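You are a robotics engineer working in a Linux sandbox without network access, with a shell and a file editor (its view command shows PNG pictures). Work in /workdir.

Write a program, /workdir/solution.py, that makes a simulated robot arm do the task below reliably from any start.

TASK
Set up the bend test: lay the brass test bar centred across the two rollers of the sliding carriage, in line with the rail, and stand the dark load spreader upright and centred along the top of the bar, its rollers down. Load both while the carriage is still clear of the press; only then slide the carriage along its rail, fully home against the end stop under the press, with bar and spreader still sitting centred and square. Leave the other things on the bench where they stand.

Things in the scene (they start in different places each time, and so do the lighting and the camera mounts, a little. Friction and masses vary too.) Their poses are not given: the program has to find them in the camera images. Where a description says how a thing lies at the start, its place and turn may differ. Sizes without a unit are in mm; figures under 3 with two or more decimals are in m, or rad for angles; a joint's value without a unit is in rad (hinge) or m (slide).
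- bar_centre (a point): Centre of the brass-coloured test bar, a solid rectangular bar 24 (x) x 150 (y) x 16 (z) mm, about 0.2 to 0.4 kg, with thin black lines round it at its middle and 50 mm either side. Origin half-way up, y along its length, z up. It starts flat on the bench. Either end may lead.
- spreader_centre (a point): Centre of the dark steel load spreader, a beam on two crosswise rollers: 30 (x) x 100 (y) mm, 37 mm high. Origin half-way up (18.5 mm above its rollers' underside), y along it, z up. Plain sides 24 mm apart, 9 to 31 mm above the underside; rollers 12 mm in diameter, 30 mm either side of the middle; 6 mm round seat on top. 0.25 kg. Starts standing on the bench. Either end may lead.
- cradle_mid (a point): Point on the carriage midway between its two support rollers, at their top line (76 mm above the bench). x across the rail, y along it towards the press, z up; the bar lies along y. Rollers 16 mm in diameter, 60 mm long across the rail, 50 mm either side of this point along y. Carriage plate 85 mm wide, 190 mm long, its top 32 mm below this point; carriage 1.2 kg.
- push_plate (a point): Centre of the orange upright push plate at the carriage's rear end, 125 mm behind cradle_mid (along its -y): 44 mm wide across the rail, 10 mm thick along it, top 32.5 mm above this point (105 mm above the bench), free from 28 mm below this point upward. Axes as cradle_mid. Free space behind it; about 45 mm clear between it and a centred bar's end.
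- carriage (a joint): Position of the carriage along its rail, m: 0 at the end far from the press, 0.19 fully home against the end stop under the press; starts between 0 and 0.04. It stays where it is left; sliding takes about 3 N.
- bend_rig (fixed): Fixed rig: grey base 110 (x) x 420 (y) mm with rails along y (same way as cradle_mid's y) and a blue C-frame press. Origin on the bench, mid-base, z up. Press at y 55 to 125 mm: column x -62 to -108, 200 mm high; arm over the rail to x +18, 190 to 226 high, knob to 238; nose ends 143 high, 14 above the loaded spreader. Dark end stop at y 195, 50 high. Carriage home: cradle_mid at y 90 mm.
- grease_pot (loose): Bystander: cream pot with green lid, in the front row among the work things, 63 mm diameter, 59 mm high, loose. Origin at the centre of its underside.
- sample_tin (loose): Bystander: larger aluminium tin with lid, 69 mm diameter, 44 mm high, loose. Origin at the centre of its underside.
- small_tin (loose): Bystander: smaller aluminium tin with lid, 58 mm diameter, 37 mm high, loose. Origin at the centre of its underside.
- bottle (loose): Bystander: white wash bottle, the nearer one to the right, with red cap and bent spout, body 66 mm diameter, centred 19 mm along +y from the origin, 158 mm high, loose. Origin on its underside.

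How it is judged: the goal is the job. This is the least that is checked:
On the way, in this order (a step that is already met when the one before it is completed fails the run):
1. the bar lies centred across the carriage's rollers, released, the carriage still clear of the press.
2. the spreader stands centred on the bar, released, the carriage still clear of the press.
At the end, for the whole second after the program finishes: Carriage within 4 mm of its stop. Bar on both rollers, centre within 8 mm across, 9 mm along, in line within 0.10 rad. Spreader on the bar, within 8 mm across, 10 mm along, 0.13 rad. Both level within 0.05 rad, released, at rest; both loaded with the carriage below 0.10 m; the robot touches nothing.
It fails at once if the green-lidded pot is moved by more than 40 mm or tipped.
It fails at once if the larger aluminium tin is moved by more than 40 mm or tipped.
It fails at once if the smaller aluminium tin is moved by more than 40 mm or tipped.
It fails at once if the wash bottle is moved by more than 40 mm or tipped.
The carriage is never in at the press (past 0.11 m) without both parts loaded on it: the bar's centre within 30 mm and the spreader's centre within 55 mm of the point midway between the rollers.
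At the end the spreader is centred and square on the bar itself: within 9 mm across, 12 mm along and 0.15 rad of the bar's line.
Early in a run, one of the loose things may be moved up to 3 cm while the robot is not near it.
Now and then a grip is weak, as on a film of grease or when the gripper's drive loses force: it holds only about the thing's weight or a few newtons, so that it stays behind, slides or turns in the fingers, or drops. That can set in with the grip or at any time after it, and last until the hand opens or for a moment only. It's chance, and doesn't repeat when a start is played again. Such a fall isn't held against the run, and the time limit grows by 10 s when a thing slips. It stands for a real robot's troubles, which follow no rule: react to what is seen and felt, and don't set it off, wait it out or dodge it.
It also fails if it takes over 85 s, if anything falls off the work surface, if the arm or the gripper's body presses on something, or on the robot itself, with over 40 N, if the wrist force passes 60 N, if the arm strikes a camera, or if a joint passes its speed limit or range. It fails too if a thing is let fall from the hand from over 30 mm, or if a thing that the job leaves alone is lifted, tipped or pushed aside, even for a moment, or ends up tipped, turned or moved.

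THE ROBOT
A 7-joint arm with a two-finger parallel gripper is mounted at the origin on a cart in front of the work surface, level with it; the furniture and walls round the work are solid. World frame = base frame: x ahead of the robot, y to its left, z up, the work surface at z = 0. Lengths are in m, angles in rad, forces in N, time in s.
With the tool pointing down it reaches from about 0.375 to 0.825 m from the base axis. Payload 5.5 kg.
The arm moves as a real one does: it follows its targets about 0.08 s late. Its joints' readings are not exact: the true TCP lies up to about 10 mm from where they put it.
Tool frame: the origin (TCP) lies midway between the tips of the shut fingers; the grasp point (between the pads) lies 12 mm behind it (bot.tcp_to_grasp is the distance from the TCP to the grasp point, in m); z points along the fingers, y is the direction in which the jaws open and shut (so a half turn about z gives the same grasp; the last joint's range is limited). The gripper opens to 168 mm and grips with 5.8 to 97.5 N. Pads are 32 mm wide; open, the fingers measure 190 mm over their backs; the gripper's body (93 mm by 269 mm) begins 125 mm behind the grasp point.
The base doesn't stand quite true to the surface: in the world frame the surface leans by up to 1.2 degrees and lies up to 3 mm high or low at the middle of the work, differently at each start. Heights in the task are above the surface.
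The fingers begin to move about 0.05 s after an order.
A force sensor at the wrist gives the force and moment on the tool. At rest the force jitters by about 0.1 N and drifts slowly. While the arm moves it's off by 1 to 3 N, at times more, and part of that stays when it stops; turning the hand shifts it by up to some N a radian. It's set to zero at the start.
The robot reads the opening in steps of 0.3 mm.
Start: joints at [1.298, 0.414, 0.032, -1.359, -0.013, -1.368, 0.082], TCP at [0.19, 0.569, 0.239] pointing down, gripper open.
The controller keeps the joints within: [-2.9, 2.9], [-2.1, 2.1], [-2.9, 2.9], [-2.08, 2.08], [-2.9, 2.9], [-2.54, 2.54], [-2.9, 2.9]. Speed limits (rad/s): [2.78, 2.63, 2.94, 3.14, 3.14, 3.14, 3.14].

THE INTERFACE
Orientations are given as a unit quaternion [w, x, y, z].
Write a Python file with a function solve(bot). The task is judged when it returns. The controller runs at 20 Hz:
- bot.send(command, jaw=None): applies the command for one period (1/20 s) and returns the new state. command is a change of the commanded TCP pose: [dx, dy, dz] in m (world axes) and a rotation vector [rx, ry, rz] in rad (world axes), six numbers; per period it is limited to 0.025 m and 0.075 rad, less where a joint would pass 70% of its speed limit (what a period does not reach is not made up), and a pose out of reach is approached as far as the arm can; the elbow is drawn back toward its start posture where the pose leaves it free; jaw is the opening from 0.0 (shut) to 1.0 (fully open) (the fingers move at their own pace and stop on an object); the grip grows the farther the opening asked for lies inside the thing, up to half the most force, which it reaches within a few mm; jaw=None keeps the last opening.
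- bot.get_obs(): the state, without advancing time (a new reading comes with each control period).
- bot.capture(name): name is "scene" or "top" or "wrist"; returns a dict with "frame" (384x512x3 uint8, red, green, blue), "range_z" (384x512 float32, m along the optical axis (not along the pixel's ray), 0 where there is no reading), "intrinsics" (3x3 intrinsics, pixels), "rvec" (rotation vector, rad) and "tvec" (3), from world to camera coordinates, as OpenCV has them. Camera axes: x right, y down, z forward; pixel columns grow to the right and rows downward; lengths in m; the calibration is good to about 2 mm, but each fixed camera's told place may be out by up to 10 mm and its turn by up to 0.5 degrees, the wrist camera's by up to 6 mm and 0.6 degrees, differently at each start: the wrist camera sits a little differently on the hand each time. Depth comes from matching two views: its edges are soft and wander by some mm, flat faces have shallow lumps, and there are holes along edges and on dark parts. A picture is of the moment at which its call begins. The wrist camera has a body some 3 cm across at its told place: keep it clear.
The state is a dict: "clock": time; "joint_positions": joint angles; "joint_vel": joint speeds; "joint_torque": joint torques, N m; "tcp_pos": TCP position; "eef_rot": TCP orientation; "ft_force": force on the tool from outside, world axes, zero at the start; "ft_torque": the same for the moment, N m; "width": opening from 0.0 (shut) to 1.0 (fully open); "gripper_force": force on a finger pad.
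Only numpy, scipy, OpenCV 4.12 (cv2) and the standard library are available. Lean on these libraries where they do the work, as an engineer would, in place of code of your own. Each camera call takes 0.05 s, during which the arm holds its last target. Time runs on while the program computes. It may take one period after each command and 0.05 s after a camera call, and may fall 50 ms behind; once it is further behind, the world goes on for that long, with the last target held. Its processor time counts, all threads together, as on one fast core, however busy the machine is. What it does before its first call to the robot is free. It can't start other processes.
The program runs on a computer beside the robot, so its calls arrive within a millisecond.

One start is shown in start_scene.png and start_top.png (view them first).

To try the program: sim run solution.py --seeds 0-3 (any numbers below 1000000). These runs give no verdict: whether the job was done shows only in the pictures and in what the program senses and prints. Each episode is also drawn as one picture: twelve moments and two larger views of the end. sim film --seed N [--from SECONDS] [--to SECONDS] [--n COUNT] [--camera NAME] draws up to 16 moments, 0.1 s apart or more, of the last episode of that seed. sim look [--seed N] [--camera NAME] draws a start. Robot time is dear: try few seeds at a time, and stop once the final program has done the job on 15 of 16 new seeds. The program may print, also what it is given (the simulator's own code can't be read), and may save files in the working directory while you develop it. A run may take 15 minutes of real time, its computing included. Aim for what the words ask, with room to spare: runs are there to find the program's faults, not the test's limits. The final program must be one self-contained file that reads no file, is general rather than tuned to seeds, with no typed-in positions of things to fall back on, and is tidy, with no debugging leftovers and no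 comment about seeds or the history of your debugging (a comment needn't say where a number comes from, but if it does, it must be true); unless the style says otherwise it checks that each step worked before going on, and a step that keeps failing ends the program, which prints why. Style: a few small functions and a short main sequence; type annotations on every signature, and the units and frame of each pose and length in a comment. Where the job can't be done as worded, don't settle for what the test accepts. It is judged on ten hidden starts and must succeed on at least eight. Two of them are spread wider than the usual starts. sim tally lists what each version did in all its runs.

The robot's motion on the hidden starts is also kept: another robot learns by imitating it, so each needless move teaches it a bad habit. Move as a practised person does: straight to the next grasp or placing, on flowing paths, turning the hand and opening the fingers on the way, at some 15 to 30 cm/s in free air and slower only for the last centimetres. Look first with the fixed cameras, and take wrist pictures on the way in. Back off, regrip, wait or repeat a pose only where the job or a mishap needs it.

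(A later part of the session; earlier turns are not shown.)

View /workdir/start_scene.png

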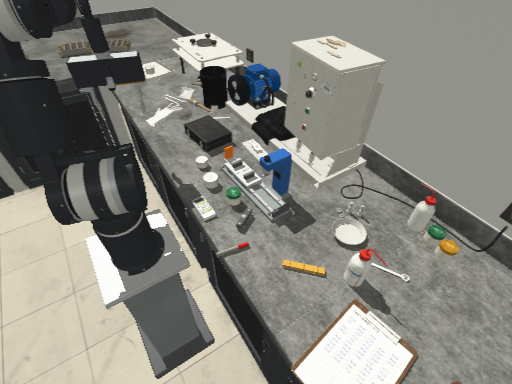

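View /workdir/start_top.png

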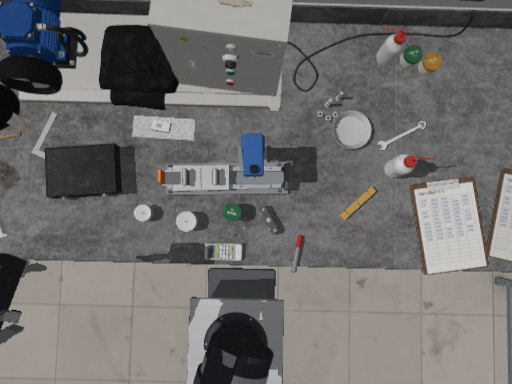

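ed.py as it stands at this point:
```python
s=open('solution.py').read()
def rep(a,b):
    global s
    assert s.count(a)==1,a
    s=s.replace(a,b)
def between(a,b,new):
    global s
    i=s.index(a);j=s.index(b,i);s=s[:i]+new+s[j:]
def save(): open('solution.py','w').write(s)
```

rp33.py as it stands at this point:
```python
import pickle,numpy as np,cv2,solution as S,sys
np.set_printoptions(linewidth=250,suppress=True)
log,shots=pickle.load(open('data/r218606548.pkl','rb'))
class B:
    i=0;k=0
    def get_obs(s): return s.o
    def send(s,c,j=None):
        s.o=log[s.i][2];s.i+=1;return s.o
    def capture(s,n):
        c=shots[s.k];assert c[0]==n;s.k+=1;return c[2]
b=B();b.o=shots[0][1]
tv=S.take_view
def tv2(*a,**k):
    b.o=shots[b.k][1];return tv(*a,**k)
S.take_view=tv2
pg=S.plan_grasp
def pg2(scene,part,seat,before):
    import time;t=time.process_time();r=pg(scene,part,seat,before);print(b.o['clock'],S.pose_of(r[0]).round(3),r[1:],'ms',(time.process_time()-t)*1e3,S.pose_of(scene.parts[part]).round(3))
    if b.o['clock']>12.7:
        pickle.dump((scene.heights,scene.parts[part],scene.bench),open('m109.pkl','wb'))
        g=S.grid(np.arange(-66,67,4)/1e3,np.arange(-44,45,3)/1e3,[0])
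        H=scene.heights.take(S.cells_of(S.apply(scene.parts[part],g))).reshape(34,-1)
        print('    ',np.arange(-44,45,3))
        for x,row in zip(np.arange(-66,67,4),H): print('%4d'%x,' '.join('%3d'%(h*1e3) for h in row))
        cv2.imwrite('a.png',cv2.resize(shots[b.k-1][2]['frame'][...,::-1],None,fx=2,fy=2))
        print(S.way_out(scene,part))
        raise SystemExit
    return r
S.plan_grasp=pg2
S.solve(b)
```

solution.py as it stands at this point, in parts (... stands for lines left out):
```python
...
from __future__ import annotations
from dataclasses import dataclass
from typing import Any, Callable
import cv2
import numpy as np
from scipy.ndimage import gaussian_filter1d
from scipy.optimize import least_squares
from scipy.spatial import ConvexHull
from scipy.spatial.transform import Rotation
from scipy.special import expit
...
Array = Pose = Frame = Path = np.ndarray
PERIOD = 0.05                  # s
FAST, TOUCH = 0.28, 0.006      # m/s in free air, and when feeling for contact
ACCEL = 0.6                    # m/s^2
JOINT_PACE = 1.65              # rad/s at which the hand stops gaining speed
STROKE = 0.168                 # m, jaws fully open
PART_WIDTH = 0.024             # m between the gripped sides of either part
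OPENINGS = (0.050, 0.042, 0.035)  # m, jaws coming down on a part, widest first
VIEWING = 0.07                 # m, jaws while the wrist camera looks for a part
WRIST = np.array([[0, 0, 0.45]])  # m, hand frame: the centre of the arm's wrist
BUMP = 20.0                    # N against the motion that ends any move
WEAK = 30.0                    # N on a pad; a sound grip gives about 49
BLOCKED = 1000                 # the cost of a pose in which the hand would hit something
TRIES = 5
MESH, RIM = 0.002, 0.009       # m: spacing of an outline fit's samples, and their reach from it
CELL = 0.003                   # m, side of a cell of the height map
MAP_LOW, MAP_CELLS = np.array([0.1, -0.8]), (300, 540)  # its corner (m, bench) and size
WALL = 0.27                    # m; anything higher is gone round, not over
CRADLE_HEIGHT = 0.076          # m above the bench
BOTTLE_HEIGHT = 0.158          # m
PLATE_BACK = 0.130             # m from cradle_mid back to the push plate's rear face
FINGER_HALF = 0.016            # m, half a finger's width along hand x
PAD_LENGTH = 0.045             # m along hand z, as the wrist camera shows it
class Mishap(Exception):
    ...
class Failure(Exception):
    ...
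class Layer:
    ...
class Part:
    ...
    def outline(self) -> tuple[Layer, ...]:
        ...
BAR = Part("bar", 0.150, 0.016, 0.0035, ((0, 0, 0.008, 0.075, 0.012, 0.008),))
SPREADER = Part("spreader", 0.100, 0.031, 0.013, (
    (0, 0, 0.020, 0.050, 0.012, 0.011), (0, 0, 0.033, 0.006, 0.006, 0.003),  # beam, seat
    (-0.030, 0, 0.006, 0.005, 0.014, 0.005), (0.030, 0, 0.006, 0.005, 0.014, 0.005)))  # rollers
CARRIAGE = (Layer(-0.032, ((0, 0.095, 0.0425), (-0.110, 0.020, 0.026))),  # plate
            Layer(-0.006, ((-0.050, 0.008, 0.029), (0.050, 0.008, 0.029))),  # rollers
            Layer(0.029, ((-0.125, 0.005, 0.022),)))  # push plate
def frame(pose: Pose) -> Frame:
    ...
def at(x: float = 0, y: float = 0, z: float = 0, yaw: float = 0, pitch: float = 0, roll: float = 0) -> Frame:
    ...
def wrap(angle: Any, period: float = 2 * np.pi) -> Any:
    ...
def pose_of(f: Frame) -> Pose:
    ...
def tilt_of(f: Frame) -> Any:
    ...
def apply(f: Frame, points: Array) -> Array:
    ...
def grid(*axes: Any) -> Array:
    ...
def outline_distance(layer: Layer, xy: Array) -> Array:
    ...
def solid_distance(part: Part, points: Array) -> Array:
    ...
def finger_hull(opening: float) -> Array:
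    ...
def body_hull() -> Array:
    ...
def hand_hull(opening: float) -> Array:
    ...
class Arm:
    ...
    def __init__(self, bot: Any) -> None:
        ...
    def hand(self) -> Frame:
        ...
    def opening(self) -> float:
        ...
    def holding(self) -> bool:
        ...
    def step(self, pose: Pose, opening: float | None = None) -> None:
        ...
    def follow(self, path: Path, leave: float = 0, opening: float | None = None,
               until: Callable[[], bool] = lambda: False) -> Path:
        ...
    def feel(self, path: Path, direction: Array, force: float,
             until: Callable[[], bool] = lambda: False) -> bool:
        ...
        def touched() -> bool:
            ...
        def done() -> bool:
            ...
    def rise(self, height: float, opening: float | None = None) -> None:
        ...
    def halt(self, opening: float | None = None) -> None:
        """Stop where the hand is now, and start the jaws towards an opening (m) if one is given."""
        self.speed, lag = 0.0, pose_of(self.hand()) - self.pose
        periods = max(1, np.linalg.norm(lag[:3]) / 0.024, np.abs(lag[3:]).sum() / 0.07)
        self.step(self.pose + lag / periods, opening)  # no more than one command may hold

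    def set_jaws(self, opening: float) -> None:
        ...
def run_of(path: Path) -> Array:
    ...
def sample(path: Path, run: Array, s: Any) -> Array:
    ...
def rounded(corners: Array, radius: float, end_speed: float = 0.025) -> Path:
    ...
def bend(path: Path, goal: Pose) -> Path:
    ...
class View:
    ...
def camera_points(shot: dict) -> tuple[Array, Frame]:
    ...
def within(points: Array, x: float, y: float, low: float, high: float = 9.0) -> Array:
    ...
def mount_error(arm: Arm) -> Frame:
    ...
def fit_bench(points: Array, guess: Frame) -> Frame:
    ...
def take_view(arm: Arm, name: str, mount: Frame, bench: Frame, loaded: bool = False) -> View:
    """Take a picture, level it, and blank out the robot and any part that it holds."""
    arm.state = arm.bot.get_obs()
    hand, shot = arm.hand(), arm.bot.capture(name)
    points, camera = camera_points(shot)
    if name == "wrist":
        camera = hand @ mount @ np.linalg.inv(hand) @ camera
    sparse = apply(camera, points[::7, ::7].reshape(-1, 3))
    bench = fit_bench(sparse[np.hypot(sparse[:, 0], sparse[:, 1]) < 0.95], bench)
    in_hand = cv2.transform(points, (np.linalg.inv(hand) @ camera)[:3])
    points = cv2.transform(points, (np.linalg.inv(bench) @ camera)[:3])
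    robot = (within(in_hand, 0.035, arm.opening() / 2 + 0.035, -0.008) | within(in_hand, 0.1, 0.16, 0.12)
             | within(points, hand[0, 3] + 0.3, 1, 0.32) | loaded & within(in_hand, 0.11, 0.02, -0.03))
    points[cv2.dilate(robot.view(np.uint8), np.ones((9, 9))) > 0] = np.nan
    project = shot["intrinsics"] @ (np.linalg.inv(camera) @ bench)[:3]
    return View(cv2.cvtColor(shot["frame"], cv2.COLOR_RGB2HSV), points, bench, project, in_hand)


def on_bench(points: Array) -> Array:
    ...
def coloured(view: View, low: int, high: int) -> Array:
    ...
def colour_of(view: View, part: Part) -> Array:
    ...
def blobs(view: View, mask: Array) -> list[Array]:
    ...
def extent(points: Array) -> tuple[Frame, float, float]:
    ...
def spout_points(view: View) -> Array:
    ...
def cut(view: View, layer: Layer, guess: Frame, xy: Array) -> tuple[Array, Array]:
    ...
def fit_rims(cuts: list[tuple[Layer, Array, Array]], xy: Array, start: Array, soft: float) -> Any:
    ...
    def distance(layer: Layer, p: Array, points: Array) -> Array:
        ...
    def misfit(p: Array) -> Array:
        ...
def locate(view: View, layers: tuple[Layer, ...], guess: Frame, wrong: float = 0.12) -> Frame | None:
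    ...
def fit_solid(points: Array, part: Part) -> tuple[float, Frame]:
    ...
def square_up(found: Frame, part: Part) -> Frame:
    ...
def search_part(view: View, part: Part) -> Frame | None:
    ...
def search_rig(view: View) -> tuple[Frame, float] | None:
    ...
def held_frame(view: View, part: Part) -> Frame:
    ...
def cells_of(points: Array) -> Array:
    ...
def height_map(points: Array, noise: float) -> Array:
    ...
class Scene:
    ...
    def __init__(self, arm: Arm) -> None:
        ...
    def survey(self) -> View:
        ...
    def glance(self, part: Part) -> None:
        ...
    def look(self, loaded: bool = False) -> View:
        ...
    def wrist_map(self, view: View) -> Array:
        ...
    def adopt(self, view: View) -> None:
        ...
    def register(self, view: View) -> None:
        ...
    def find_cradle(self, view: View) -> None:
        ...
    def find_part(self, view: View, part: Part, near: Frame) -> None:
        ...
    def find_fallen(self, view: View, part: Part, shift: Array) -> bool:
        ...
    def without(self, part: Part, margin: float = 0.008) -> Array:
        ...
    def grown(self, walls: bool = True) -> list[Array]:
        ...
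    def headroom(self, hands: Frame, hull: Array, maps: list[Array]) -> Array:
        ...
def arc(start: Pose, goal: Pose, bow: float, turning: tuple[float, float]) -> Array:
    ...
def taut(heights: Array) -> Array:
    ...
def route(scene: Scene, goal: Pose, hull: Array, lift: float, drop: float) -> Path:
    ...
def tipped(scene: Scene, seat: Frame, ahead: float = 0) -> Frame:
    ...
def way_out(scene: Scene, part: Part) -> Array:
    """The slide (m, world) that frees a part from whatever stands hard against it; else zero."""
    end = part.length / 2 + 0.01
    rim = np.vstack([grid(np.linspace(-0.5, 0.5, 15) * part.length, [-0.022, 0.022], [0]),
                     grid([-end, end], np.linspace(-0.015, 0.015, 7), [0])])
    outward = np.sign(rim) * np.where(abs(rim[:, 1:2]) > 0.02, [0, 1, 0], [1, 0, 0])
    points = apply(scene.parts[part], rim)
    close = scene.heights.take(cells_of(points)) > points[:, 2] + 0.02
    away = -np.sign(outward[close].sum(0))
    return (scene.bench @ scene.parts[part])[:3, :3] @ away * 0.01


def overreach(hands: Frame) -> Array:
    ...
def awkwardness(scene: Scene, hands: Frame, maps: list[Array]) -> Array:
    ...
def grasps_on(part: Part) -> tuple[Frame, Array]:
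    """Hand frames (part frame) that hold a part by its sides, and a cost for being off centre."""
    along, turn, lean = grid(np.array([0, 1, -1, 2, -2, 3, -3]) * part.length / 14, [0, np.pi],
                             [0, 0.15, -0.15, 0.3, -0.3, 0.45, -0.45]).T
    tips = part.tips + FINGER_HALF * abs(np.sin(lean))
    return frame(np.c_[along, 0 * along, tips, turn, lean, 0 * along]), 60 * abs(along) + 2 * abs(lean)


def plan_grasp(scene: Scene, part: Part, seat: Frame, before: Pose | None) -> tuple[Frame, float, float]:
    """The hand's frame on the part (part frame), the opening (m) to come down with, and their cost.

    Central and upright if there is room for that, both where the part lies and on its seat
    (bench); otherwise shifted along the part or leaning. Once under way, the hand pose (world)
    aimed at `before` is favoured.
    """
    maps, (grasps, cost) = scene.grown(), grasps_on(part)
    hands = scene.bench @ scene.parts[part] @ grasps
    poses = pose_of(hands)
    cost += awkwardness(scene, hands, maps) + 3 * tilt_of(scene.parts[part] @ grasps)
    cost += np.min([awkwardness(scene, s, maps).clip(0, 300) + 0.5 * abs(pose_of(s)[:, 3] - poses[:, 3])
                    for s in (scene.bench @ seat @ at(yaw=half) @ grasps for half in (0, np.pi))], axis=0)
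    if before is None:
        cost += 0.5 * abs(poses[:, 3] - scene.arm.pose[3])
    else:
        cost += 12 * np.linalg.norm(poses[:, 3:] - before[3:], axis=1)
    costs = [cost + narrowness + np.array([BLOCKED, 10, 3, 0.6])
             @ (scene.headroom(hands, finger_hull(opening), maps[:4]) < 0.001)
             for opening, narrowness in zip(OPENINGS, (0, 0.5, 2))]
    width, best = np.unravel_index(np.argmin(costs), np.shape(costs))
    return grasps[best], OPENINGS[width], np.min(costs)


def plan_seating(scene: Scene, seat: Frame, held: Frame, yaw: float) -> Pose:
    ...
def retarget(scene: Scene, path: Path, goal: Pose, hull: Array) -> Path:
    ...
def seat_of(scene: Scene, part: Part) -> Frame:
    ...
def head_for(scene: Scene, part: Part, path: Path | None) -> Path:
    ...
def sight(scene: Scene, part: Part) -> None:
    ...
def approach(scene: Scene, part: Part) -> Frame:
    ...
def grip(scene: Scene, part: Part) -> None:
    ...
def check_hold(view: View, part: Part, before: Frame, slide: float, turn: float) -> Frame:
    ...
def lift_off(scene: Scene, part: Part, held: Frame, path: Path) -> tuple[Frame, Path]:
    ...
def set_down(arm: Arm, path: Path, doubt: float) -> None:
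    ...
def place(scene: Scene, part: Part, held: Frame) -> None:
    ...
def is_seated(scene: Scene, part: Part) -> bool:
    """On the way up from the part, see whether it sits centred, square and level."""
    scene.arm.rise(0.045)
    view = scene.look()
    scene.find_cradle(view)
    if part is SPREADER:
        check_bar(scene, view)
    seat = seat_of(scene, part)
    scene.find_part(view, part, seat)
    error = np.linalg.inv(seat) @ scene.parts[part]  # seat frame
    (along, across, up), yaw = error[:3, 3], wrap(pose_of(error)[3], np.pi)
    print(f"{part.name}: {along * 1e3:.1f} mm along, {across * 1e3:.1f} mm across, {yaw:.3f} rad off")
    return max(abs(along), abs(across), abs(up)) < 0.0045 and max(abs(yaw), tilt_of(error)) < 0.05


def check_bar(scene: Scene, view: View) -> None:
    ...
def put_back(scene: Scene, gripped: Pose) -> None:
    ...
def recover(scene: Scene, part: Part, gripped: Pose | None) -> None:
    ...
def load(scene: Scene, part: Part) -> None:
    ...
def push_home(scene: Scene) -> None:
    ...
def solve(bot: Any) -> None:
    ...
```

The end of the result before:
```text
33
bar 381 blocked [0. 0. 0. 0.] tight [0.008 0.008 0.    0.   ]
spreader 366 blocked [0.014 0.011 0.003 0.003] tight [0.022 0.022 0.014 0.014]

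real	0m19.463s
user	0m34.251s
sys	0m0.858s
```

```bash
cd /workdir && cp solution.py old3.py && sed -n '/^def grasps_on/,/^def plan_seating/p' solution.py && python3 - <<'E'
from ed import *
rep('''    along, turn, lean = grid(np.array([0, 1, -1, 2, -2, 3, -3]) * part.length / 14, [0, np.pi],
                             [0, 0.15, -0.15, 0.3, -0.3, 0.45, -0.45]).T
''','''    along, turn, lean = grid(np.linspace(-0.036, 0.036, 9), [0, np.pi], np.linspace(-0.45, 0.45, 7)).T
''')
rep('''    costs = [cost + narrowness + np.array([BLOCKED, 10, 3, 0.6])
             @ (scene.headroom(hands, finger_hull(opening), maps[:4]) < 0.001)
             for opening, narrowness in zip(OPENINGS, (0, 0.5, 2))]
    width, best = np.unravel_index(np.argmin(costs), np.shape(costs))
    return grasps[best], OPENINGS[width], np.min(costs)
''','''    spare, options = np.maximum(part.top - 0.01 - grasps[:, 2, 3], 0), []  # m the tips may be raised
    for opening, narrowness in zip(OPENINGS, (0, 0.5, 2)):
        room = scene.headroom(hands, finger_hull(opening), maps[:4])
        for up, shallowness in ((0 * spare, 0), (spare, 3)):
            total = cost + narrowness + shallowness + np.array([BLOCKED, 10, 3, 0.6]) @ (room + up < 0.001)
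            best = np.argmin(total)
            options.append((at(z=up[best]) @ grasps[best], opening, total[best]))
    return min(options, key=lambda option: option[2])
''')
rep('''otherwise shifted along the part or leaning. Once under way, the hand pose (world)
    aimed at `before` is favoured.''','''otherwise shifted along the part, leaning or shallow. Once under way, the hand pose
    (world) aimed at `before` is favoured.''')
rep('within(in_hand, 0.11, 0.02, -0.03)','within(in_hand, 0.12, 0.02, -0.03)')
rep('> points[:, 2] + 0.02\n','> points[:, 2] + 0.012\n')
save()
E
python3 rp33.py | grep -v "^ \|^-"
cat > reg.py <<'E'
import pickle,glob,numpy as np,solution as S,inspect,textwrap
from solution import *
src=textwrap.dedent(inspect.getsource(Scene.register))
for f in sorted(glob.glob('data/r21[6-9]*.pkl')):
    log,shots=pickle.load(open(f,'rb'))
    class B:
        k=0
        def get_obs(s): return shots[s.k][1]
        def capture(s,n): return shots[s.k][2] if s.k else next(c for m,o,c in shots if m==n)
    b=B();sc=Scene(Arm(b));W=[i for i,x in enumerate(shots) if x[0]=='wrist'];b.k=W[1];v=sc.look();out=[]
    for sl in (6,9):
        d={};exec(src.replace('= 6,','= %d,'%sl),vars(S),d);sc.shift=np.zeros(3);d['register'](sc,v);out.append((sc.shift[:2]*1e3).round().tolist())
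    if out[0]!=out[1] or np.abs(out[0]).max()>17:
        try: b.k=W[3];sc.find_cradle(sc.look(True));c=(sc.shift[:2]*1e3).round()
        except Exception: c=None
        print(f,out,c)
E
python3 reg.py
```

```text
def grasps_on(part: Part) -> tuple[Frame, Array]:
    """Hand frames (part frame) that hold a part by its sides, and a cost for being off centre."""
    along, turn, lean = grid(np.array([0, 1, -1, 2, -2, 3, -3]) * part.length / 14, [0, np.pi],
                             [0, 0.15, -0.15, 0.3, -0.3, 0.45, -0.45]).T
    tips = part.tips + FINGER_HALF * abs(np.sin(lean))
    return frame(np.c_[along, 0 * along, tips, turn, lean, 0 * along]), 60 * abs(along) + 2 * abs(lean)


def plan_grasp(scene: Scene, part: Part, seat: Frame, before: Pose | None) -> tuple[Frame, float, float]:
    """The hand's frame on the part (part frame), the opening (m) to come down with, and their cost.

    Central and upright if there is room for that, both where the part lies and on its seat
    (bench); otherwise shifted along the part or leaning. Once under way, the hand pose (world)
    aimed at `before` is favoured.
    """
    maps, (grasps, cost) = scene.grown(), grasps_on(part)
    hands = scene.bench @ scene.parts[part] @ grasps
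    poses = pose_of(hands)
    cost += awkwardness(scene, hands, maps) + 3 * tilt_of(scene.parts[part] @ grasps)
    cost += np.min([awkwardness(scene, s, maps).clip(0, 300) + 0.5 * abs(pose_of(s)[:, 3] - poses[:, 3])
                    for s in (scene.bench @ seat @ at(yaw=half) @ grasps for half in (0, np.pi))], axis=0)
    if before is None:
        cost += 0.5 * abs(poses[:, 3] - scene.arm.pose[3])
    else:
        cost += 12 * np.linalg.norm(poses[:, 3:] - before[3:], axis=1)
    costs = [cost + narrowness + np.array([BLOCKED, 10, 3, 0.6])
             @ (scene.headroom(hands, finger_hull(opening), maps[:4]) < 0.001)
             for opening, narrowness in zip(OPENINGS, (0, 0.5, 2))]
    width, best = np.unravel_index(np.argmin(costs), np.shape(costs))
    return grasps[best], OPENINGS[width], np.min(costs)


def plan_seating(scene: Scene, seat: Frame, held: Frame, yaw: float) -> Pose:
0.05 [ 0.     0.     0.004 -3.142  0.     0.   ] (0.05, np.float64(1.4229687692541304)) ms 34.09095099999981 [ 0.424 -0.347  0.     2.384  0.     0.   ]
2.95 [ 0.     0.     0.004 -3.142  0.     0.   ] (0.05, np.float64(0.44320087646481127)) ms 14.837932999999914 [ 0.425 -0.347  0.     2.382  0.     0.   ]
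4.35 [ 0.     0.     0.004 -3.142  0.     0.   ] (0.05, np.float64(0.6383137512717122)) ms 9.954669999999943 [ 0.425 -0.347  0.     2.394  0.     0.   ]
bar: -1.3 mm along, -0.7 mm across, 0.007 rad off
11.15 [ 0.     0.     0.015 -3.142  0.15   0.   ] (0.042, np.float64(1.345359791754262)) ms 10.57549900000021 [ 0.45  -0.109  0.     1.643  0.     0.   ]
12.8 [-0.036  0.     0.018  3.142  0.3    0.   ] (0.035, np.float64(11.21077367690033)) ms 9.737859000000348 [ 0.476 -0.098  0.     1.67   0.     0.   ]
[-0.00995042 -0.00099242  0.00006553]
data/r216269533.pkl [[-18.0, -6.0], [-18.0, -6.0]] [-15.  -3.]
data/r216490944.pkl [[-18.0, -6.0], [-18.0, -6.0]] [-16.  -4.]
data/r216977328.pkl [[-9.0, -18.0], [-9.0, -18.0]] [-11. -11.]
Traceback (most recent call last):
  File "/workdir/reg.py", line 10, in <module>
    b=B();sc=Scene(Arm(b));W=[i for i,x in enumerate(shots) if x[0]=='wrist'];b.k=W[1];v=sc.look();out=[]
                                                                                  ~^^^
IndexError: list index out of range
```

```bash
cd /workdir && sed -i "s/;b.k=W\[1\];v=sc.look();out=\[\]/\n    if len(W)<2: continue\n    b.k=W[1];v=sc.look();out=[]/" reg.py && python3 reg.py; python3 mkdev.py; sim run dev.py --seeds 109 | grep -v "printed"
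```

```text
data/r216269533.pkl [[-18.0, -6.0], [-18.0, -6.0]] [-15.  -3.]
data/r216490944.pkl [[-18.0, -6.0], [-18.0, -6.0]] [-16.  -4.]
data/r216977328.pkl [[-9.0, -18.0], [-9.0, -18.0]] [-11. -11.]
data/r217558329.pkl [[3.0, -18.0], [3.0, -18.0]] None
data/r217705343.pkl [[-6.0, -18.0], [-6.0, -21.0]] None
data/r217721527.pkl [[-18.0, 3.0], [-18.0, 3.0]] [-15.  -4.]
data/r218606548.pkl [[0.0, 18.0], [0.0, 18.0]] [ 1. 13.]
seed 109: ran (25.35 s)
  peaks (forces smoothed over 0.04 s; joint_speed as a share of its limit): {'wrist_N': 14.57, 'joint_speed': 0.29}
      [0.00] plan_grasp ('bar', '0.0 0.0 3.5 | 3.142 0.000 0.000', 0.05, 1.4, 'shift', [0.0, 0.0])
      [0.00] route (1.24, 0.24)
      [2.95] plan_grasp ('bar', '0.0 0.0 3.5 | 3.142 0.000 0.000', 0.05, 0.4, 'shift', [0.0, 0.0])
      [4.35] plan_grasp ('bar', '0.0 0.0 3.5 | 3.142 0.000 0.000', 0.05, 0.6, 'shift', [0.0, 18.0])
      [5.75] way_out [0. 0. 0.]
      [5.75] route (0.89, 0.27)
      [6.10] held_frame 0.2 0.0 -1.7 | 0.000 -0.001 0.000
      [8.90] held_frame 0.2 0.0 -1.8 | 0.000 -0.001 0.000
    bar: -1.3 mm along, -0.7 mm across, 0.007 rad off
      [11.15] plan_grasp ('spreader', '0.0 0.0 15.4 | 3.142 0.150 0.000', 0.042, 1.3, 'shift', [1.8, 13.2])
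      [11.15] route (0.56, 0.25)
      [12.80] plan_grasp ('spreader', '-36.0 0.0 17.7 | 3.142 0.300 0.000', 0.035, 11.2, 'shift', [1.8, 13.2])
      [12.80] route (0.2, 0.13)
      [14.40] way_out [-0.01  -0.001  0.   ]
      [14.70] route (0.56, 0.26)
      [15.00] held_frame -30.4 0.0 -27.0 | 0.000 -0.296 0.000
      [16.65] held_frame -30.1 0.0 -27.2 | 0.000 -0.305 0.000
    spreader: 2.9 mm along, -0.3 mm across, -0.007 rad off
      [18.95] route (0.32, 0.16)
    carriage: home, -0.7 mm from where the stop was expected
    mingrip 19.093962907791138
    end 24.05
    log r218775701
seed 109 drawn, picture: /workdir/pics/film_67_109.png
1 run
```

```bash
cd /workdir && awk 'length>110{print FILENAME": "FNR}' solution.py; sim run solution.py --seeds 200-205 | grep -v "printed\|drawn"
```

```text
seed 200: ran (20.96 s, 0.06 s of it while the program computed)
  peaks (forces smoothed over 0.04 s; joint_speed as a share of its limit): {'wrist_N': 16.45, 'joint_speed': 0.3}
    bar: -1.4 mm along, 0.0 mm across, 0.005 rad off
    spreader: -0.4 mm along, -1.2 mm across, 0.001 rad off
    carriage: home, +2.3 mm from where the stop was expected
seed 201: ran (19.9 s)
  peaks (forces smoothed over 0.04 s; joint_speed as a share of its limit): {'wrist_N': 17.31, 'joint_speed': 0.24}
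    bar: -0.1 mm along, -0.2 mm across, -0.004 rad off
    spreader: -1.8 mm along, -0.5 mm across, 0.001 rad off
    carriage: home, +1.5 mm from where the stop was expected
seed 202: ran (25.65 s)
  peaks (forces smoothed over 0.04 s; joint_speed as a share of its limit): {'wrist_N': 11.62, 'joint_speed': 0.65}
    bar: -0.2 mm along, -1.3 mm across, -0.006 rad off
    spreader: 1.0 mm along, 0.7 mm across, 0.001 rad off
    carriage: home, +0.5 mm from where the stop was expected
seed 203: ran (23.65 s)
  peaks (forces smoothed over 0.04 s; joint_speed as a share of its limit): {'wrist_N': 13.86, 'joint_speed': 0.2}
    bar: 0.1 mm along, -0.7 mm across, -0.000 rad off
    spreader: -0.9 mm along, -0.2 mm across, -0.003 rad off
    carriage: home, +1.9 mm from where the stop was expected
seed 204: ran (23.5 s)
  peaks (forces smoothed over 0.04 s; joint_speed as a share of its limit): {'wrist_N': 17.33, 'joint_speed': 0.34}
    bar: -1.7 mm along, -0.1 mm across, -0.004 rad off
    spreader: -1.0 mm along, -0.5 mm across, -0.000 rad off
    carriage: home, +1.5 mm from where the stop was expected
seed 205: ran (21.2 s)
  peaks (forces smoothed over 0.04 s; joint_speed as a share of its limit): {'wrist_N': 19.68, 'joint_speed': 0.3}
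    bar: -4.3 mm along, 0.1 mm across, 0.003 rad off
    spreader: -0.9 mm along, 0.2 mm across, 0.004 rad off
    carriage: home, +1.6 mm from where the stop was expected
6 run
```

```bash
cd /workdir && sim run solution.py --seeds 206-210 | grep -v "printed\|drawn"; sim film --seed 205 --from 5 --to 11 --n 12 --camera wrist
```

```text
seed 206: ran (22.8 s)
  peaks (forces smoothed over 0.04 s; joint_speed as a share of its limit): {'wrist_N': 10.89, 'joint_speed': 0.35}
    bar: -2.0 mm along, -0.4 mm across, 0.002 rad off
    spreader: -1.1 mm along, -0.7 mm across, 0.001 rad off
    carriage: home, -0.3 mm from where the stop was expected
seed 207: ran (24.45 s)
  peaks (forces smoothed over 0.04 s; joint_speed as a share of its limit): {'wrist_N': 14.48, 'joint_speed': 0.23}
    bar: -0.3 mm along, 0.3 mm across, 0.008 rad off
    spreader: -1.1 mm along, -0.8 mm across, 0.010 rad off
    carriage: home, -0.3 mm from where the stop was expected
seed 208: ran (21.4 s)
  peaks (forces smoothed over 0.04 s; joint_speed as a share of its limit): {'wrist_N': 13.71, 'joint_speed': 0.33}
    bar: -0.4 mm along, -0.1 mm across, 0.014 rad off
    spreader: 0.0 mm along, -0.3 mm across, 0.009 rad off
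    carriage: home, +1.8 mm from where the stop was expected
seed 209: ran (21.65 s)
  peaks (forces smoothed over 0.04 s; joint_speed as a share of its limit): {'wrist_N': 18.78, 'joint_speed': 0.36}
    bar: 0.1 mm along, 0.3 mm across, 0.001 rad off
    spreader: -1.5 mm along, -0.2 mm across, 0.047 rad off
    carriage: home, +1.0 mm from where the stop was expected
seed 210: ran (22.25 s)
  peaks (forces smoothed over 0.04 s; joint_speed as a share of its limit): {'wrist_N': 11.61, 'joint_speed': 0.21}
    bar: -1.9 mm along, -0.5 mm across, 0.003 rad off
    spreader: -1.9 mm along, -1.0 mm across, 0.001 rad off
    carriage: home, +1.5 mm from where the stop was expected
5 run
picture: /workdir/pics/part_9_205.png
```

View /workdir/pics/part_9_205.png

```bash
cd /workdir && sim film --seed 209 --from 13.6 --to 16.9 --n 12 --camera wrist
```

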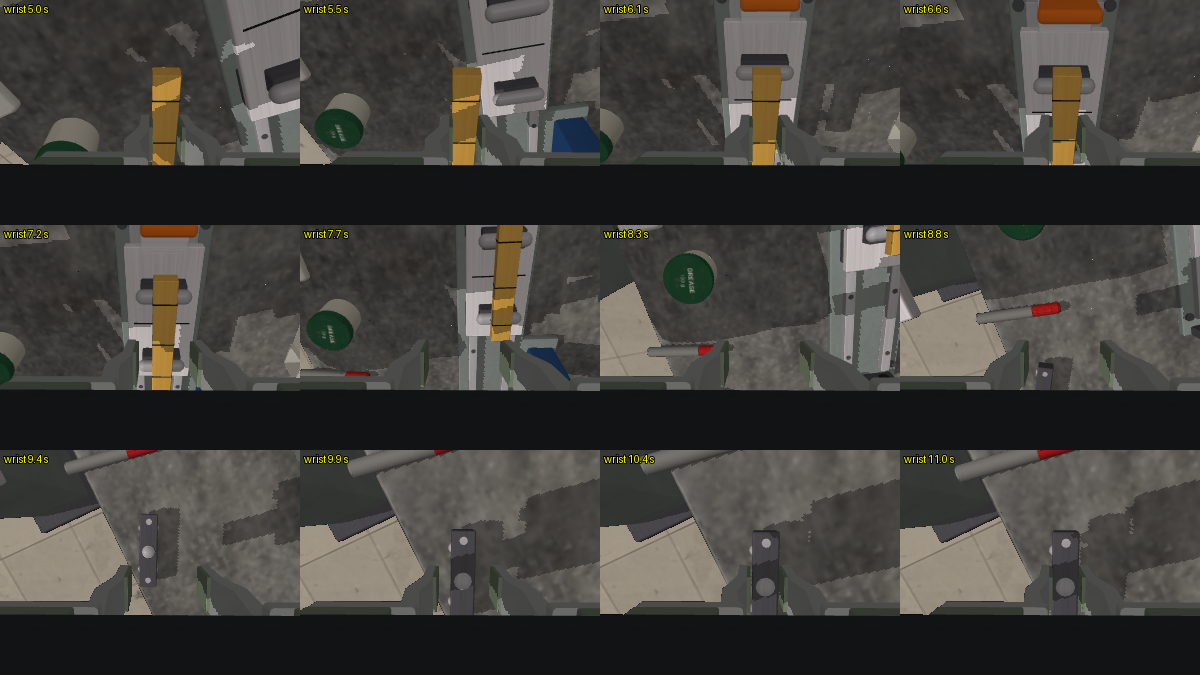

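```text
picture: /workdir/pics/part_10_209.png
```

View /workdir/pics/part_10_209.png

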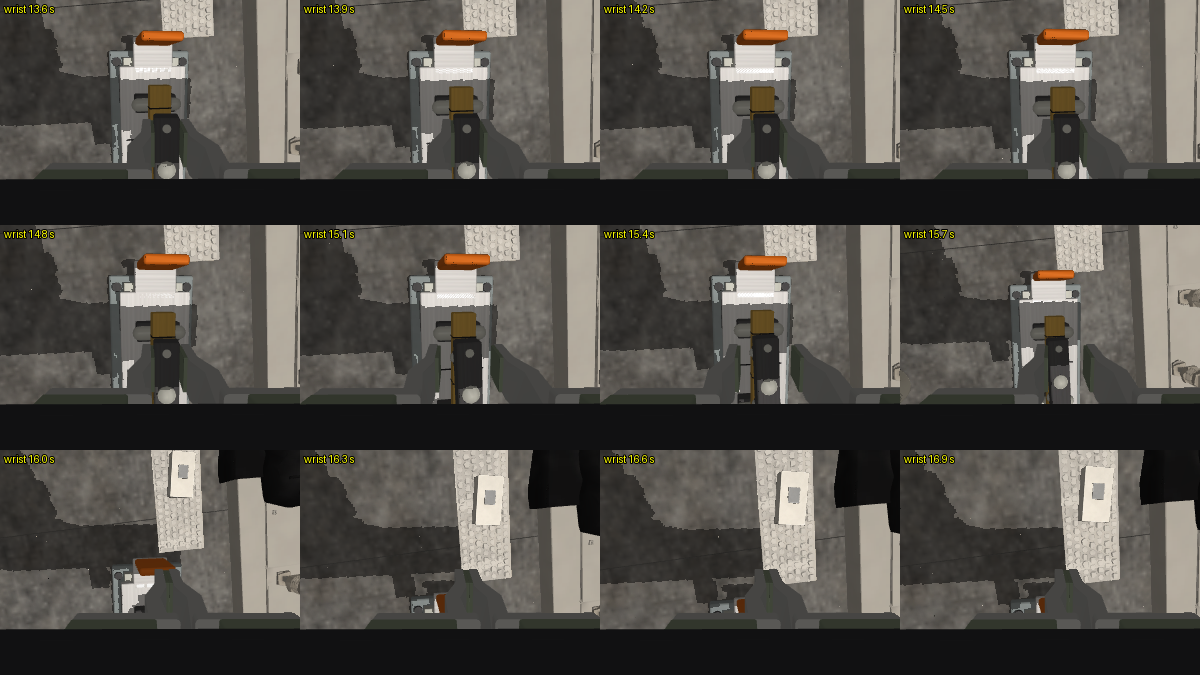

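```bash
cd /workdir && cat > i4.py <<'E'

_cb=check_bar
def check_bar(scene,view):
    c=at(*scene.shift)@scene.cradle;b=locate(view,BAR.outline,c)
    print('bar again',None if b is None else _p(np.linalg.inv(c)@b));_cb(scene,view)
_wrapf('tipped',lambda a,r:_p(r))
E
python3 mkdev.py i4.py; sim run dev.py --seeds 205 | grep -v "printed\|route\|way_out\|tipped";  sim run dev.py --seeds 209 | grep -v "printed\|route\|way_out"
```

```text
seed 205: ran (21.9 s)
  peaks (forces smoothed over 0.04 s; joint_speed as a share of its limit): {'wrist_N': 13.67, 'joint_speed': 0.3}
      [0.00] plan_grasp ('bar', '9.0 0.0 10.5 | 0.000 0.450 0.000', 0.05, 3.1, 'shift', [0.0, 0.0])
      [1.85] plan_grasp ('bar', '9.0 0.0 10.5 | 0.000 0.450 0.000', 0.05, 3.0, 'shift', [0.0, 0.0])
      [3.20] plan_grasp ('bar', '9.0 0.0 10.5 | 0.000 0.450 0.000', 0.05, 3.2, 'shift', [-9.0, -3.0])
      [4.95] held_frame -4.6 0.0 -12.9 | 0.000 -0.451 0.000
      [5.75] held_frame -4.9 0.0 -13.0 | 0.000 -0.451 0.000
    bar: -3.9 mm along, -0.2 mm across, 0.002 rad off
      [8.00] plan_grasp ('spreader', '0.0 0.0 13.0 | 0.000 0.000 0.000', 0.05, 0.4, 'shift', [-5.7, -1.5])
      [10.00] plan_grasp ('spreader', '0.0 0.0 13.0 | 0.000 0.000 0.000', 0.05, 0.4, 'shift', [-5.7, -1.5])
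      [11.75] held_frame -0.1 0.0 -12.5 | 0.000 0.001 0.000
      [13.45] held_frame -0.6 0.0 -12.5 | 0.000 0.002 0.000
    bar again None
    spreader: -1.1 mm along, 0.5 mm across, 0.000 rad off
    carriage: home, +1.4 mm from where the stop was expected
    mingrip 16.09467387199402
    end 20.6
    log r219059771
seed 205 drawn, picture: /workdir/pics/film_79_205.png
1 run
seed 209: ran (21.65 s)
  peaks (forces smoothed over 0.04 s; joint_speed as a share of its limit): {'wrist_N': 18.78, 'joint_speed': 0.36}
      [0.00] tipped 654.8 25.4 77.6 | -1.680 0.000 0.127
      [0.00] plan_grasp ('bar', '0.0 0.0 5.9 | 0.000 -0.150 0.000', 0.05, 1.9, 'shift', [0.0, 0.0])
      [1.75] tipped 655.0 25.4 77.9 | -1.680 0.000 0.147
      [1.75] plan_grasp ('bar', '0.0 0.0 5.9 | 0.000 -0.150 0.000', 0.05, 1.9, 'shift', [0.0, 0.0])
      [3.15] tipped 655.0 25.4 77.9 | -1.680 0.000 0.147
      [3.15] plan_grasp ('bar', '-9.0 0.0 5.9 | 0.000 -0.150 0.000', 0.05, 2.4, 'shift', [-3.0, 12.0])
      [4.55] tipped 655.0 25.4 77.9 | -1.680 0.000 0.147
      [4.90] held_frame 6.6 0.0 -7.1 | 0.000 0.151 0.000
      [6.15] held_frame 7.2 0.0 -7.2 | 0.000 0.152 0.000
      [6.15] tipped 655.0 25.4 77.9 | -1.685 0.000 0.147
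    bar: 0.1 mm along, 0.3 mm across, 0.001 rad off
      [8.55] tipped 655.3 25.3 93.9 | -1.685 0.000 0.147
      [8.55] plan_grasp ('spreader', '0.0 0.0 13.0 | 3.142 0.000 0.000', 0.05, 1.6, 'shift', [-2.9, 11.9])
      [9.90] tipped 655.3 25.3 93.9 | -1.685 0.000 0.147
      [9.90] plan_grasp ('spreader', '-27.0 0.0 13.0 | 3.142 0.000 0.000', 0.042, 3.5, 'shift', [-2.9, 11.9])
      [11.55] tipped 655.3 25.3 93.9 | -1.685 0.000 0.147
      [11.85] held_frame -28.8 0.0 -12.9 | 0.000 0.007 0.000
      [13.10] held_frame -28.6 0.0 -12.9 | 0.000 0.004 0.000
      [13.10] tipped 655.3 25.3 93.9 | -1.685 0.000 0.147
    bar again 0.4 0.3 0.0 | 0.003 0.000 0.000
    spreader: -1.5 mm along, -0.2 mm across, 0.047 rad off
      [15.50] tipped 672.3 170.4 85.9 | -1.690 0.000 0.147
    carriage: home, +1.0 mm from where the stop was expected
    mingrip 17.61952668428421
    end 20.35
    log r219117865
seed 209 drawn, picture: /workdir/pics/film_80_209.png
1 run
```

```bash
cd /workdir && python3 - <<'E'
from ed import *
rep('''    return max(abs(along), abs(across), abs(up)) < 0.0045 and max(abs(yaw), tilt_of(error)) < 0.05
''','''    return bool(np.all(np.abs([along, across, up, yaw, tilt_of(error)]) < SEATED))
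''')
rep('''TRIES = 5
''','''TRIES = 5
SEATED = (0.006, 0.0045, 0.0045, 0.07, 0.05)  # most error on a seat: m along, across, up; rad turn, tilt
''')
rep("# no more than one command may hold","# kept within the limits of one command")
save()
E
awk 'length>110{print FILENAME": "FNR}' solution.py; sim run solution.py --seeds 300-305 | grep -v "printed\|drawn"
```

```text
seed 300: ran (21.35 s)
  peaks (forces smoothed over 0.04 s; joint_speed as a share of its limit): {'wrist_N': 12.03, 'joint_speed': 0.36}
    bar: 0.1 mm along, -1.2 mm across, 0.004 rad off
    spreader: -1.2 mm along, -0.8 mm across, -0.005 rad off
    carriage: home, +0.7 mm from where the stop was expected
seed 301: ran (21.2 s)
  peaks (forces smoothed over 0.04 s; joint_speed as a share of its limit): {'wrist_N': 13.76, 'joint_speed': 0.35}
    bar: -0.4 mm along, -0.1 mm across, 0.015 rad off
    spreader: 0.8 mm along, -0.6 mm across, -0.001 rad off
    carriage: home, +0.8 mm from where the stop was expected
seed 302: ran (23.2 s)
  peaks (forces smoothed over 0.04 s; joint_speed as a share of its limit): {'wrist_N': 12.64, 'joint_speed': 0.28}
    bar: -0.0 mm along, 0.2 mm across, 0.006 rad off
    spreader: -1.1 mm along, -1.3 mm across, 0.009 rad off
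    carriage: home, +1.1 mm from where the stop was expected
seed 303: ran (26.0 s)
  peaks (forces smoothed over 0.04 s; joint_speed as a share of its limit): {'wrist_N': 12.58, 'joint_speed': 0.38}
    bar: -1.5 mm along, -0.5 mm across, 0.015 rad off
    spreader: -0.8 mm along, -0.8 mm across, -0.001 rad off
    carriage: home, +4.0 mm from where the stop was expected
seed 304: ran (20.05 s)
  peaks (forces smoothed over 0.04 s; joint_speed as a share of its limit): {'wrist_N': 18.38, 'joint_speed': 0.33}
    bar: -0.4 mm along, -0.2 mm across, 0.005 rad off
    spreader: -3.0 mm along, 0.1 mm across, 0.001 rad off
    carriage: home, -0.6 mm from where the stop was expected
seed 305: ran (20.5 s)
  peaks (forces smoothed over 0.04 s; joint_speed as a share of its limit): {'wrist_N': 15.83, 'joint_speed': 0.33}
    bar: 0.3 mm along, -0.6 mm across, 0.004 rad off
    spreader: -0.9 mm along, -1.5 mm across, 0.001 rad off
    carriage: home, +0.8 mm from where the stop was expected
6 run
```

```bash
cd /workdir && sim run solution.py --seeds 306-310 | grep -v "printed\|drawn"
```

```text
seed 306: ran (24.6 s)
  peaks (forces smoothed over 0.04 s; joint_speed as a share of its limit): {'wrist_N': 21.28, 'joint_speed': 0.26}
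    bar: 0.0 mm along, -0.2 mm across, 0.003 rad off
    spreader: 0.7 mm along, -0.1 mm across, 0.004 rad off
    carriage: home, +1.5 mm from where the stop was expected
seed 307: ran (22.3 s)
  peaks (forces smoothed over 0.04 s; joint_speed as a share of its limit): {'wrist_N': 11.38, 'joint_speed': 0.33}
    bar: 0.5 mm along, -1.7 mm across, -0.006 rad off
    the grip on the spreader is weak
    spreader: -1.2 mm along, 0.0 mm across, -0.004 rad off
    carriage: home, +2.7 mm from where the stop was expected
seed 308: ran (23.85 s)
  peaks (forces smoothed over 0.04 s; joint_speed as a share of its limit): {'wrist_N': 16.47, 'joint_speed': 0.27}
    bar: -0.4 mm along, -0.4 mm across, 0.016 rad off
    spreader: -1.0 mm along, -0.7 mm across, 0.006 rad off
    carriage: home, +0.5 mm from where the stop was expected
seed 309: ran (19.7 s)
  peaks (forces smoothed over 0.04 s; joint_speed as a share of its limit): {'wrist_N': 14.36, 'joint_speed': 0.31}
    bar: 0.9 mm along, -0.9 mm across, -0.006 rad off
    spreader: -0.7 mm along, -0.9 mm across, -0.000 rad off
    carriage: home, -0.3 mm from where the stop was expected
seed 310: ran (24.2 s)
  peaks (forces smoothed over 0.04 s; joint_speed as a share of its limit): {'wrist_N': 18.99, 'joint_speed': 0.57}
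    bar: -0.2 mm along, 0.4 mm across, -0.005 rad off
    spreader: -0.8 mm along, -0.6 mm across, -0.000 rad off
    carriage: home, +0.9 mm from where the stop was expected
5 run
```

```bash
cd /workdir && sim run solution.py --seeds 311-315 | grep -v "printed\|drawn"; sim tally | tail -12; python3 - <<'E'
import cv2,glob,numpy as np
ims=[]
for s in range(300,316):
    im=cv2.imread(sorted(glob.glob(f'pics/film_*_{s}.png'))[-1])[675:,600:]
    c=cv2.resize(im[95:300,190:420],None,fx=1.7,fy=1.7,interpolation=cv2.INTER_CUBIC)
    ims.append(cv2.putText(c,str(s),(5,22),0,.7,(0,255,255),2))
cv2.imwrite('a.png',np.vstack([np.hstack(ims[i:i+4]) for i in range(0,16,4)]))
E
```

View /workdir/a.png

```text
seed 311: ran (23.05 s)
  peaks (forces smoothed over 0.04 s; joint_speed as a share of its limit): {'wrist_N': 11.2, 'joint_speed': 0.37}
    bar: -0.1 mm along, 0.3 mm across, -0.003 rad off
    spreader: -0.6 mm along, -0.7 mm across, -0.000 rad off
    carriage: home, +1.2 mm from where the stop was expected
seed 312: ran (26.5 s)
  peaks (forces smoothed over 0.04 s; joint_speed as a share of its limit): {'wrist_N': 12.29, 'joint_speed': 0.38}
    bar: -1.9 mm along, 0.5 mm across, 0.008 rad off
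    spreader: -1.0 mm along, -1.2 mm across, -0.002 rad off
    carriage: home, +0.6 mm from where the stop was expected
seed 313: ran (24.15 s)
  peaks (forces smoothed over 0.04 s; joint_speed as a share of its limit): {'wrist_N': 15.76, 'joint_speed': 0.34}
    bar: -0.9 mm along, 0.5 mm across, 0.006 rad off
    spreader: 0.8 mm along, 0.7 mm across, 0.002 rad off
    carriage: home, +2.2 mm from where the stop was expected
seed 314: ran (21.8 s)
  peaks (forces smoothed over 0.04 s; joint_speed as a share of its limit): {'wrist_N': 15.0, 'joint_speed': 0.27}
    bar: 0.1 mm along, 0.7 mm across, 0.009 rad off
    spreader: -1.0 mm along, -0.9 mm across, 0.002 rad off
    carriage: home, +1.2 mm from where the stop was expected
seed 315: ran (20.2 s)
  peaks (forces smoothed over 0.04 s; joint_speed as a share of its limit): {'wrist_N': 14.04, 'joint_speed': 0.36}
    bar: 0.1 mm along, -0.7 mm across, -0.000 rad off
    spreader: -2.4 mm along, 0.2 mm across, -0.001 rad off
    carriage: home, +0.9 mm from where the stop was expected
5 run
version 13, dev.py: 2 runs, on seeds 31-32; peak wrist force 19 N, highest fall 62 mm, largest shift of a thing to be left alone 34 mm
version 14, dev.py: 1 runs, on seeds 29; peak wrist force 70 N, highest fall 63 mm, largest shift of a thing to be left alone 0 mm
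version 15, dev.py: 1 runs, on seeds 29; peak wrist force 68 N, highest fall 63 mm, largest shift of a thing to be left alone 0 mm
version 16, dev.py: 1 runs, on seeds 29; peak wrist force 18 N, highest fall 63 mm, largest shift of a thing to be left alone 0 mm
version 17, dev.py: 1 runs, on seeds 26; peak wrist force 7 N, highest fall 174 mm, largest shift of a thing to be left alone 0 mm
version 18, dev.py: 1 runs, on seeds 33; peak wrist force 14 N, highest fall 169 mm, largest shift of a thing to be left alone 0 mm
version 19, solution.py: 10 runs, on seeds 100-109; peak wrist force 18 N, highest fall 0 mm, largest shift of a thing to be left alone 0 mm
version 20, dev.py: 1 runs, on seeds 109; peak wrist force 12 N, highest fall 0 mm, largest shift of a thing to be left alone 0 mm
version 21, dev.py: 1 runs, on seeds 109; peak wrist force 15 N, highest fall 0 mm, largest shift of a thing to be left alone 0 mm
version 22, solution.py: 11 runs, on seeds 200-210; peak wrist force 20 N, highest fall 0 mm, largest shift of a thing to be left alone 0 mm
version 23, dev.py: 2 runs, on seeds 205,209; peak wrist force 19 N, highest fall 0 mm, largest shift of a thing to be left alone 0 mm
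version 24, solution.py as it stands: 16 runs, on seeds 300-315; peak wrist force 21 N, highest fall 0 mm, largest shift of a thing to be left alone 0 mm
```

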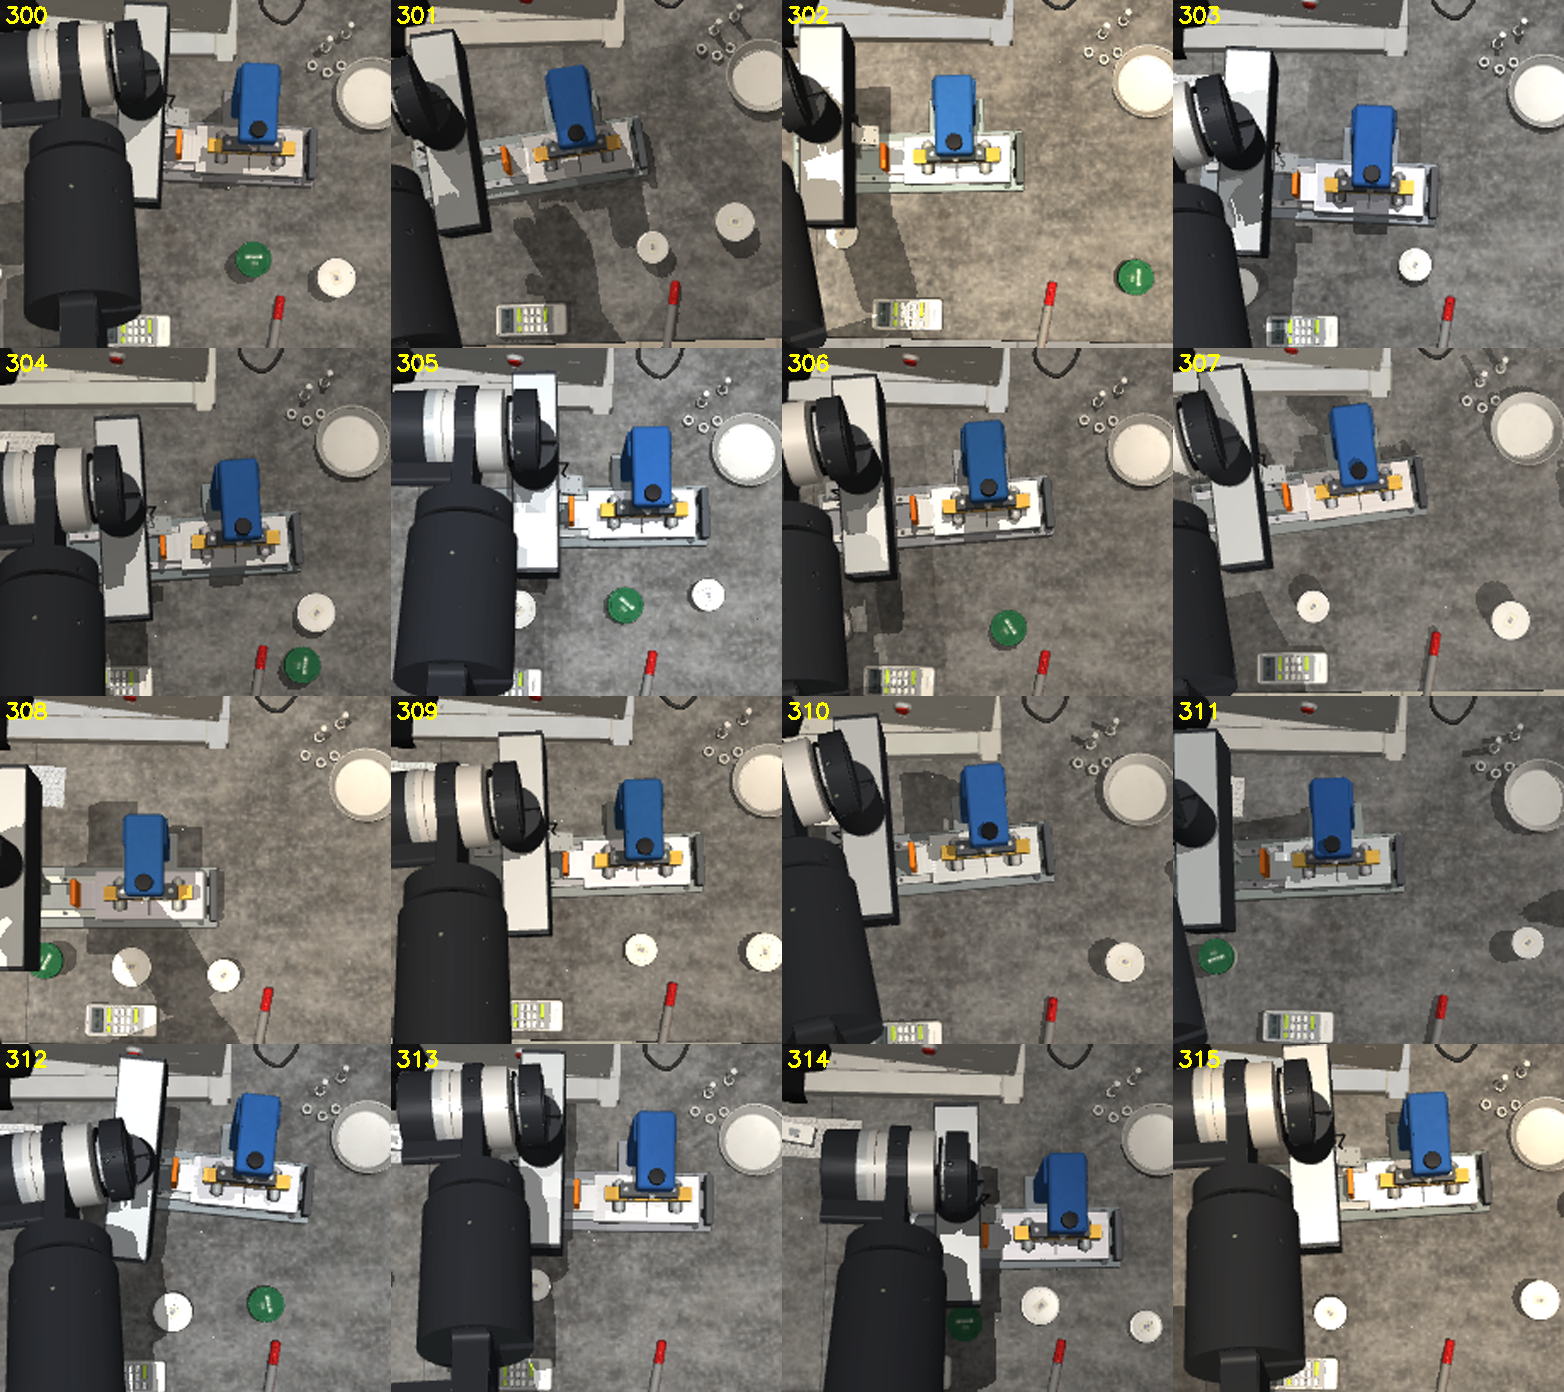

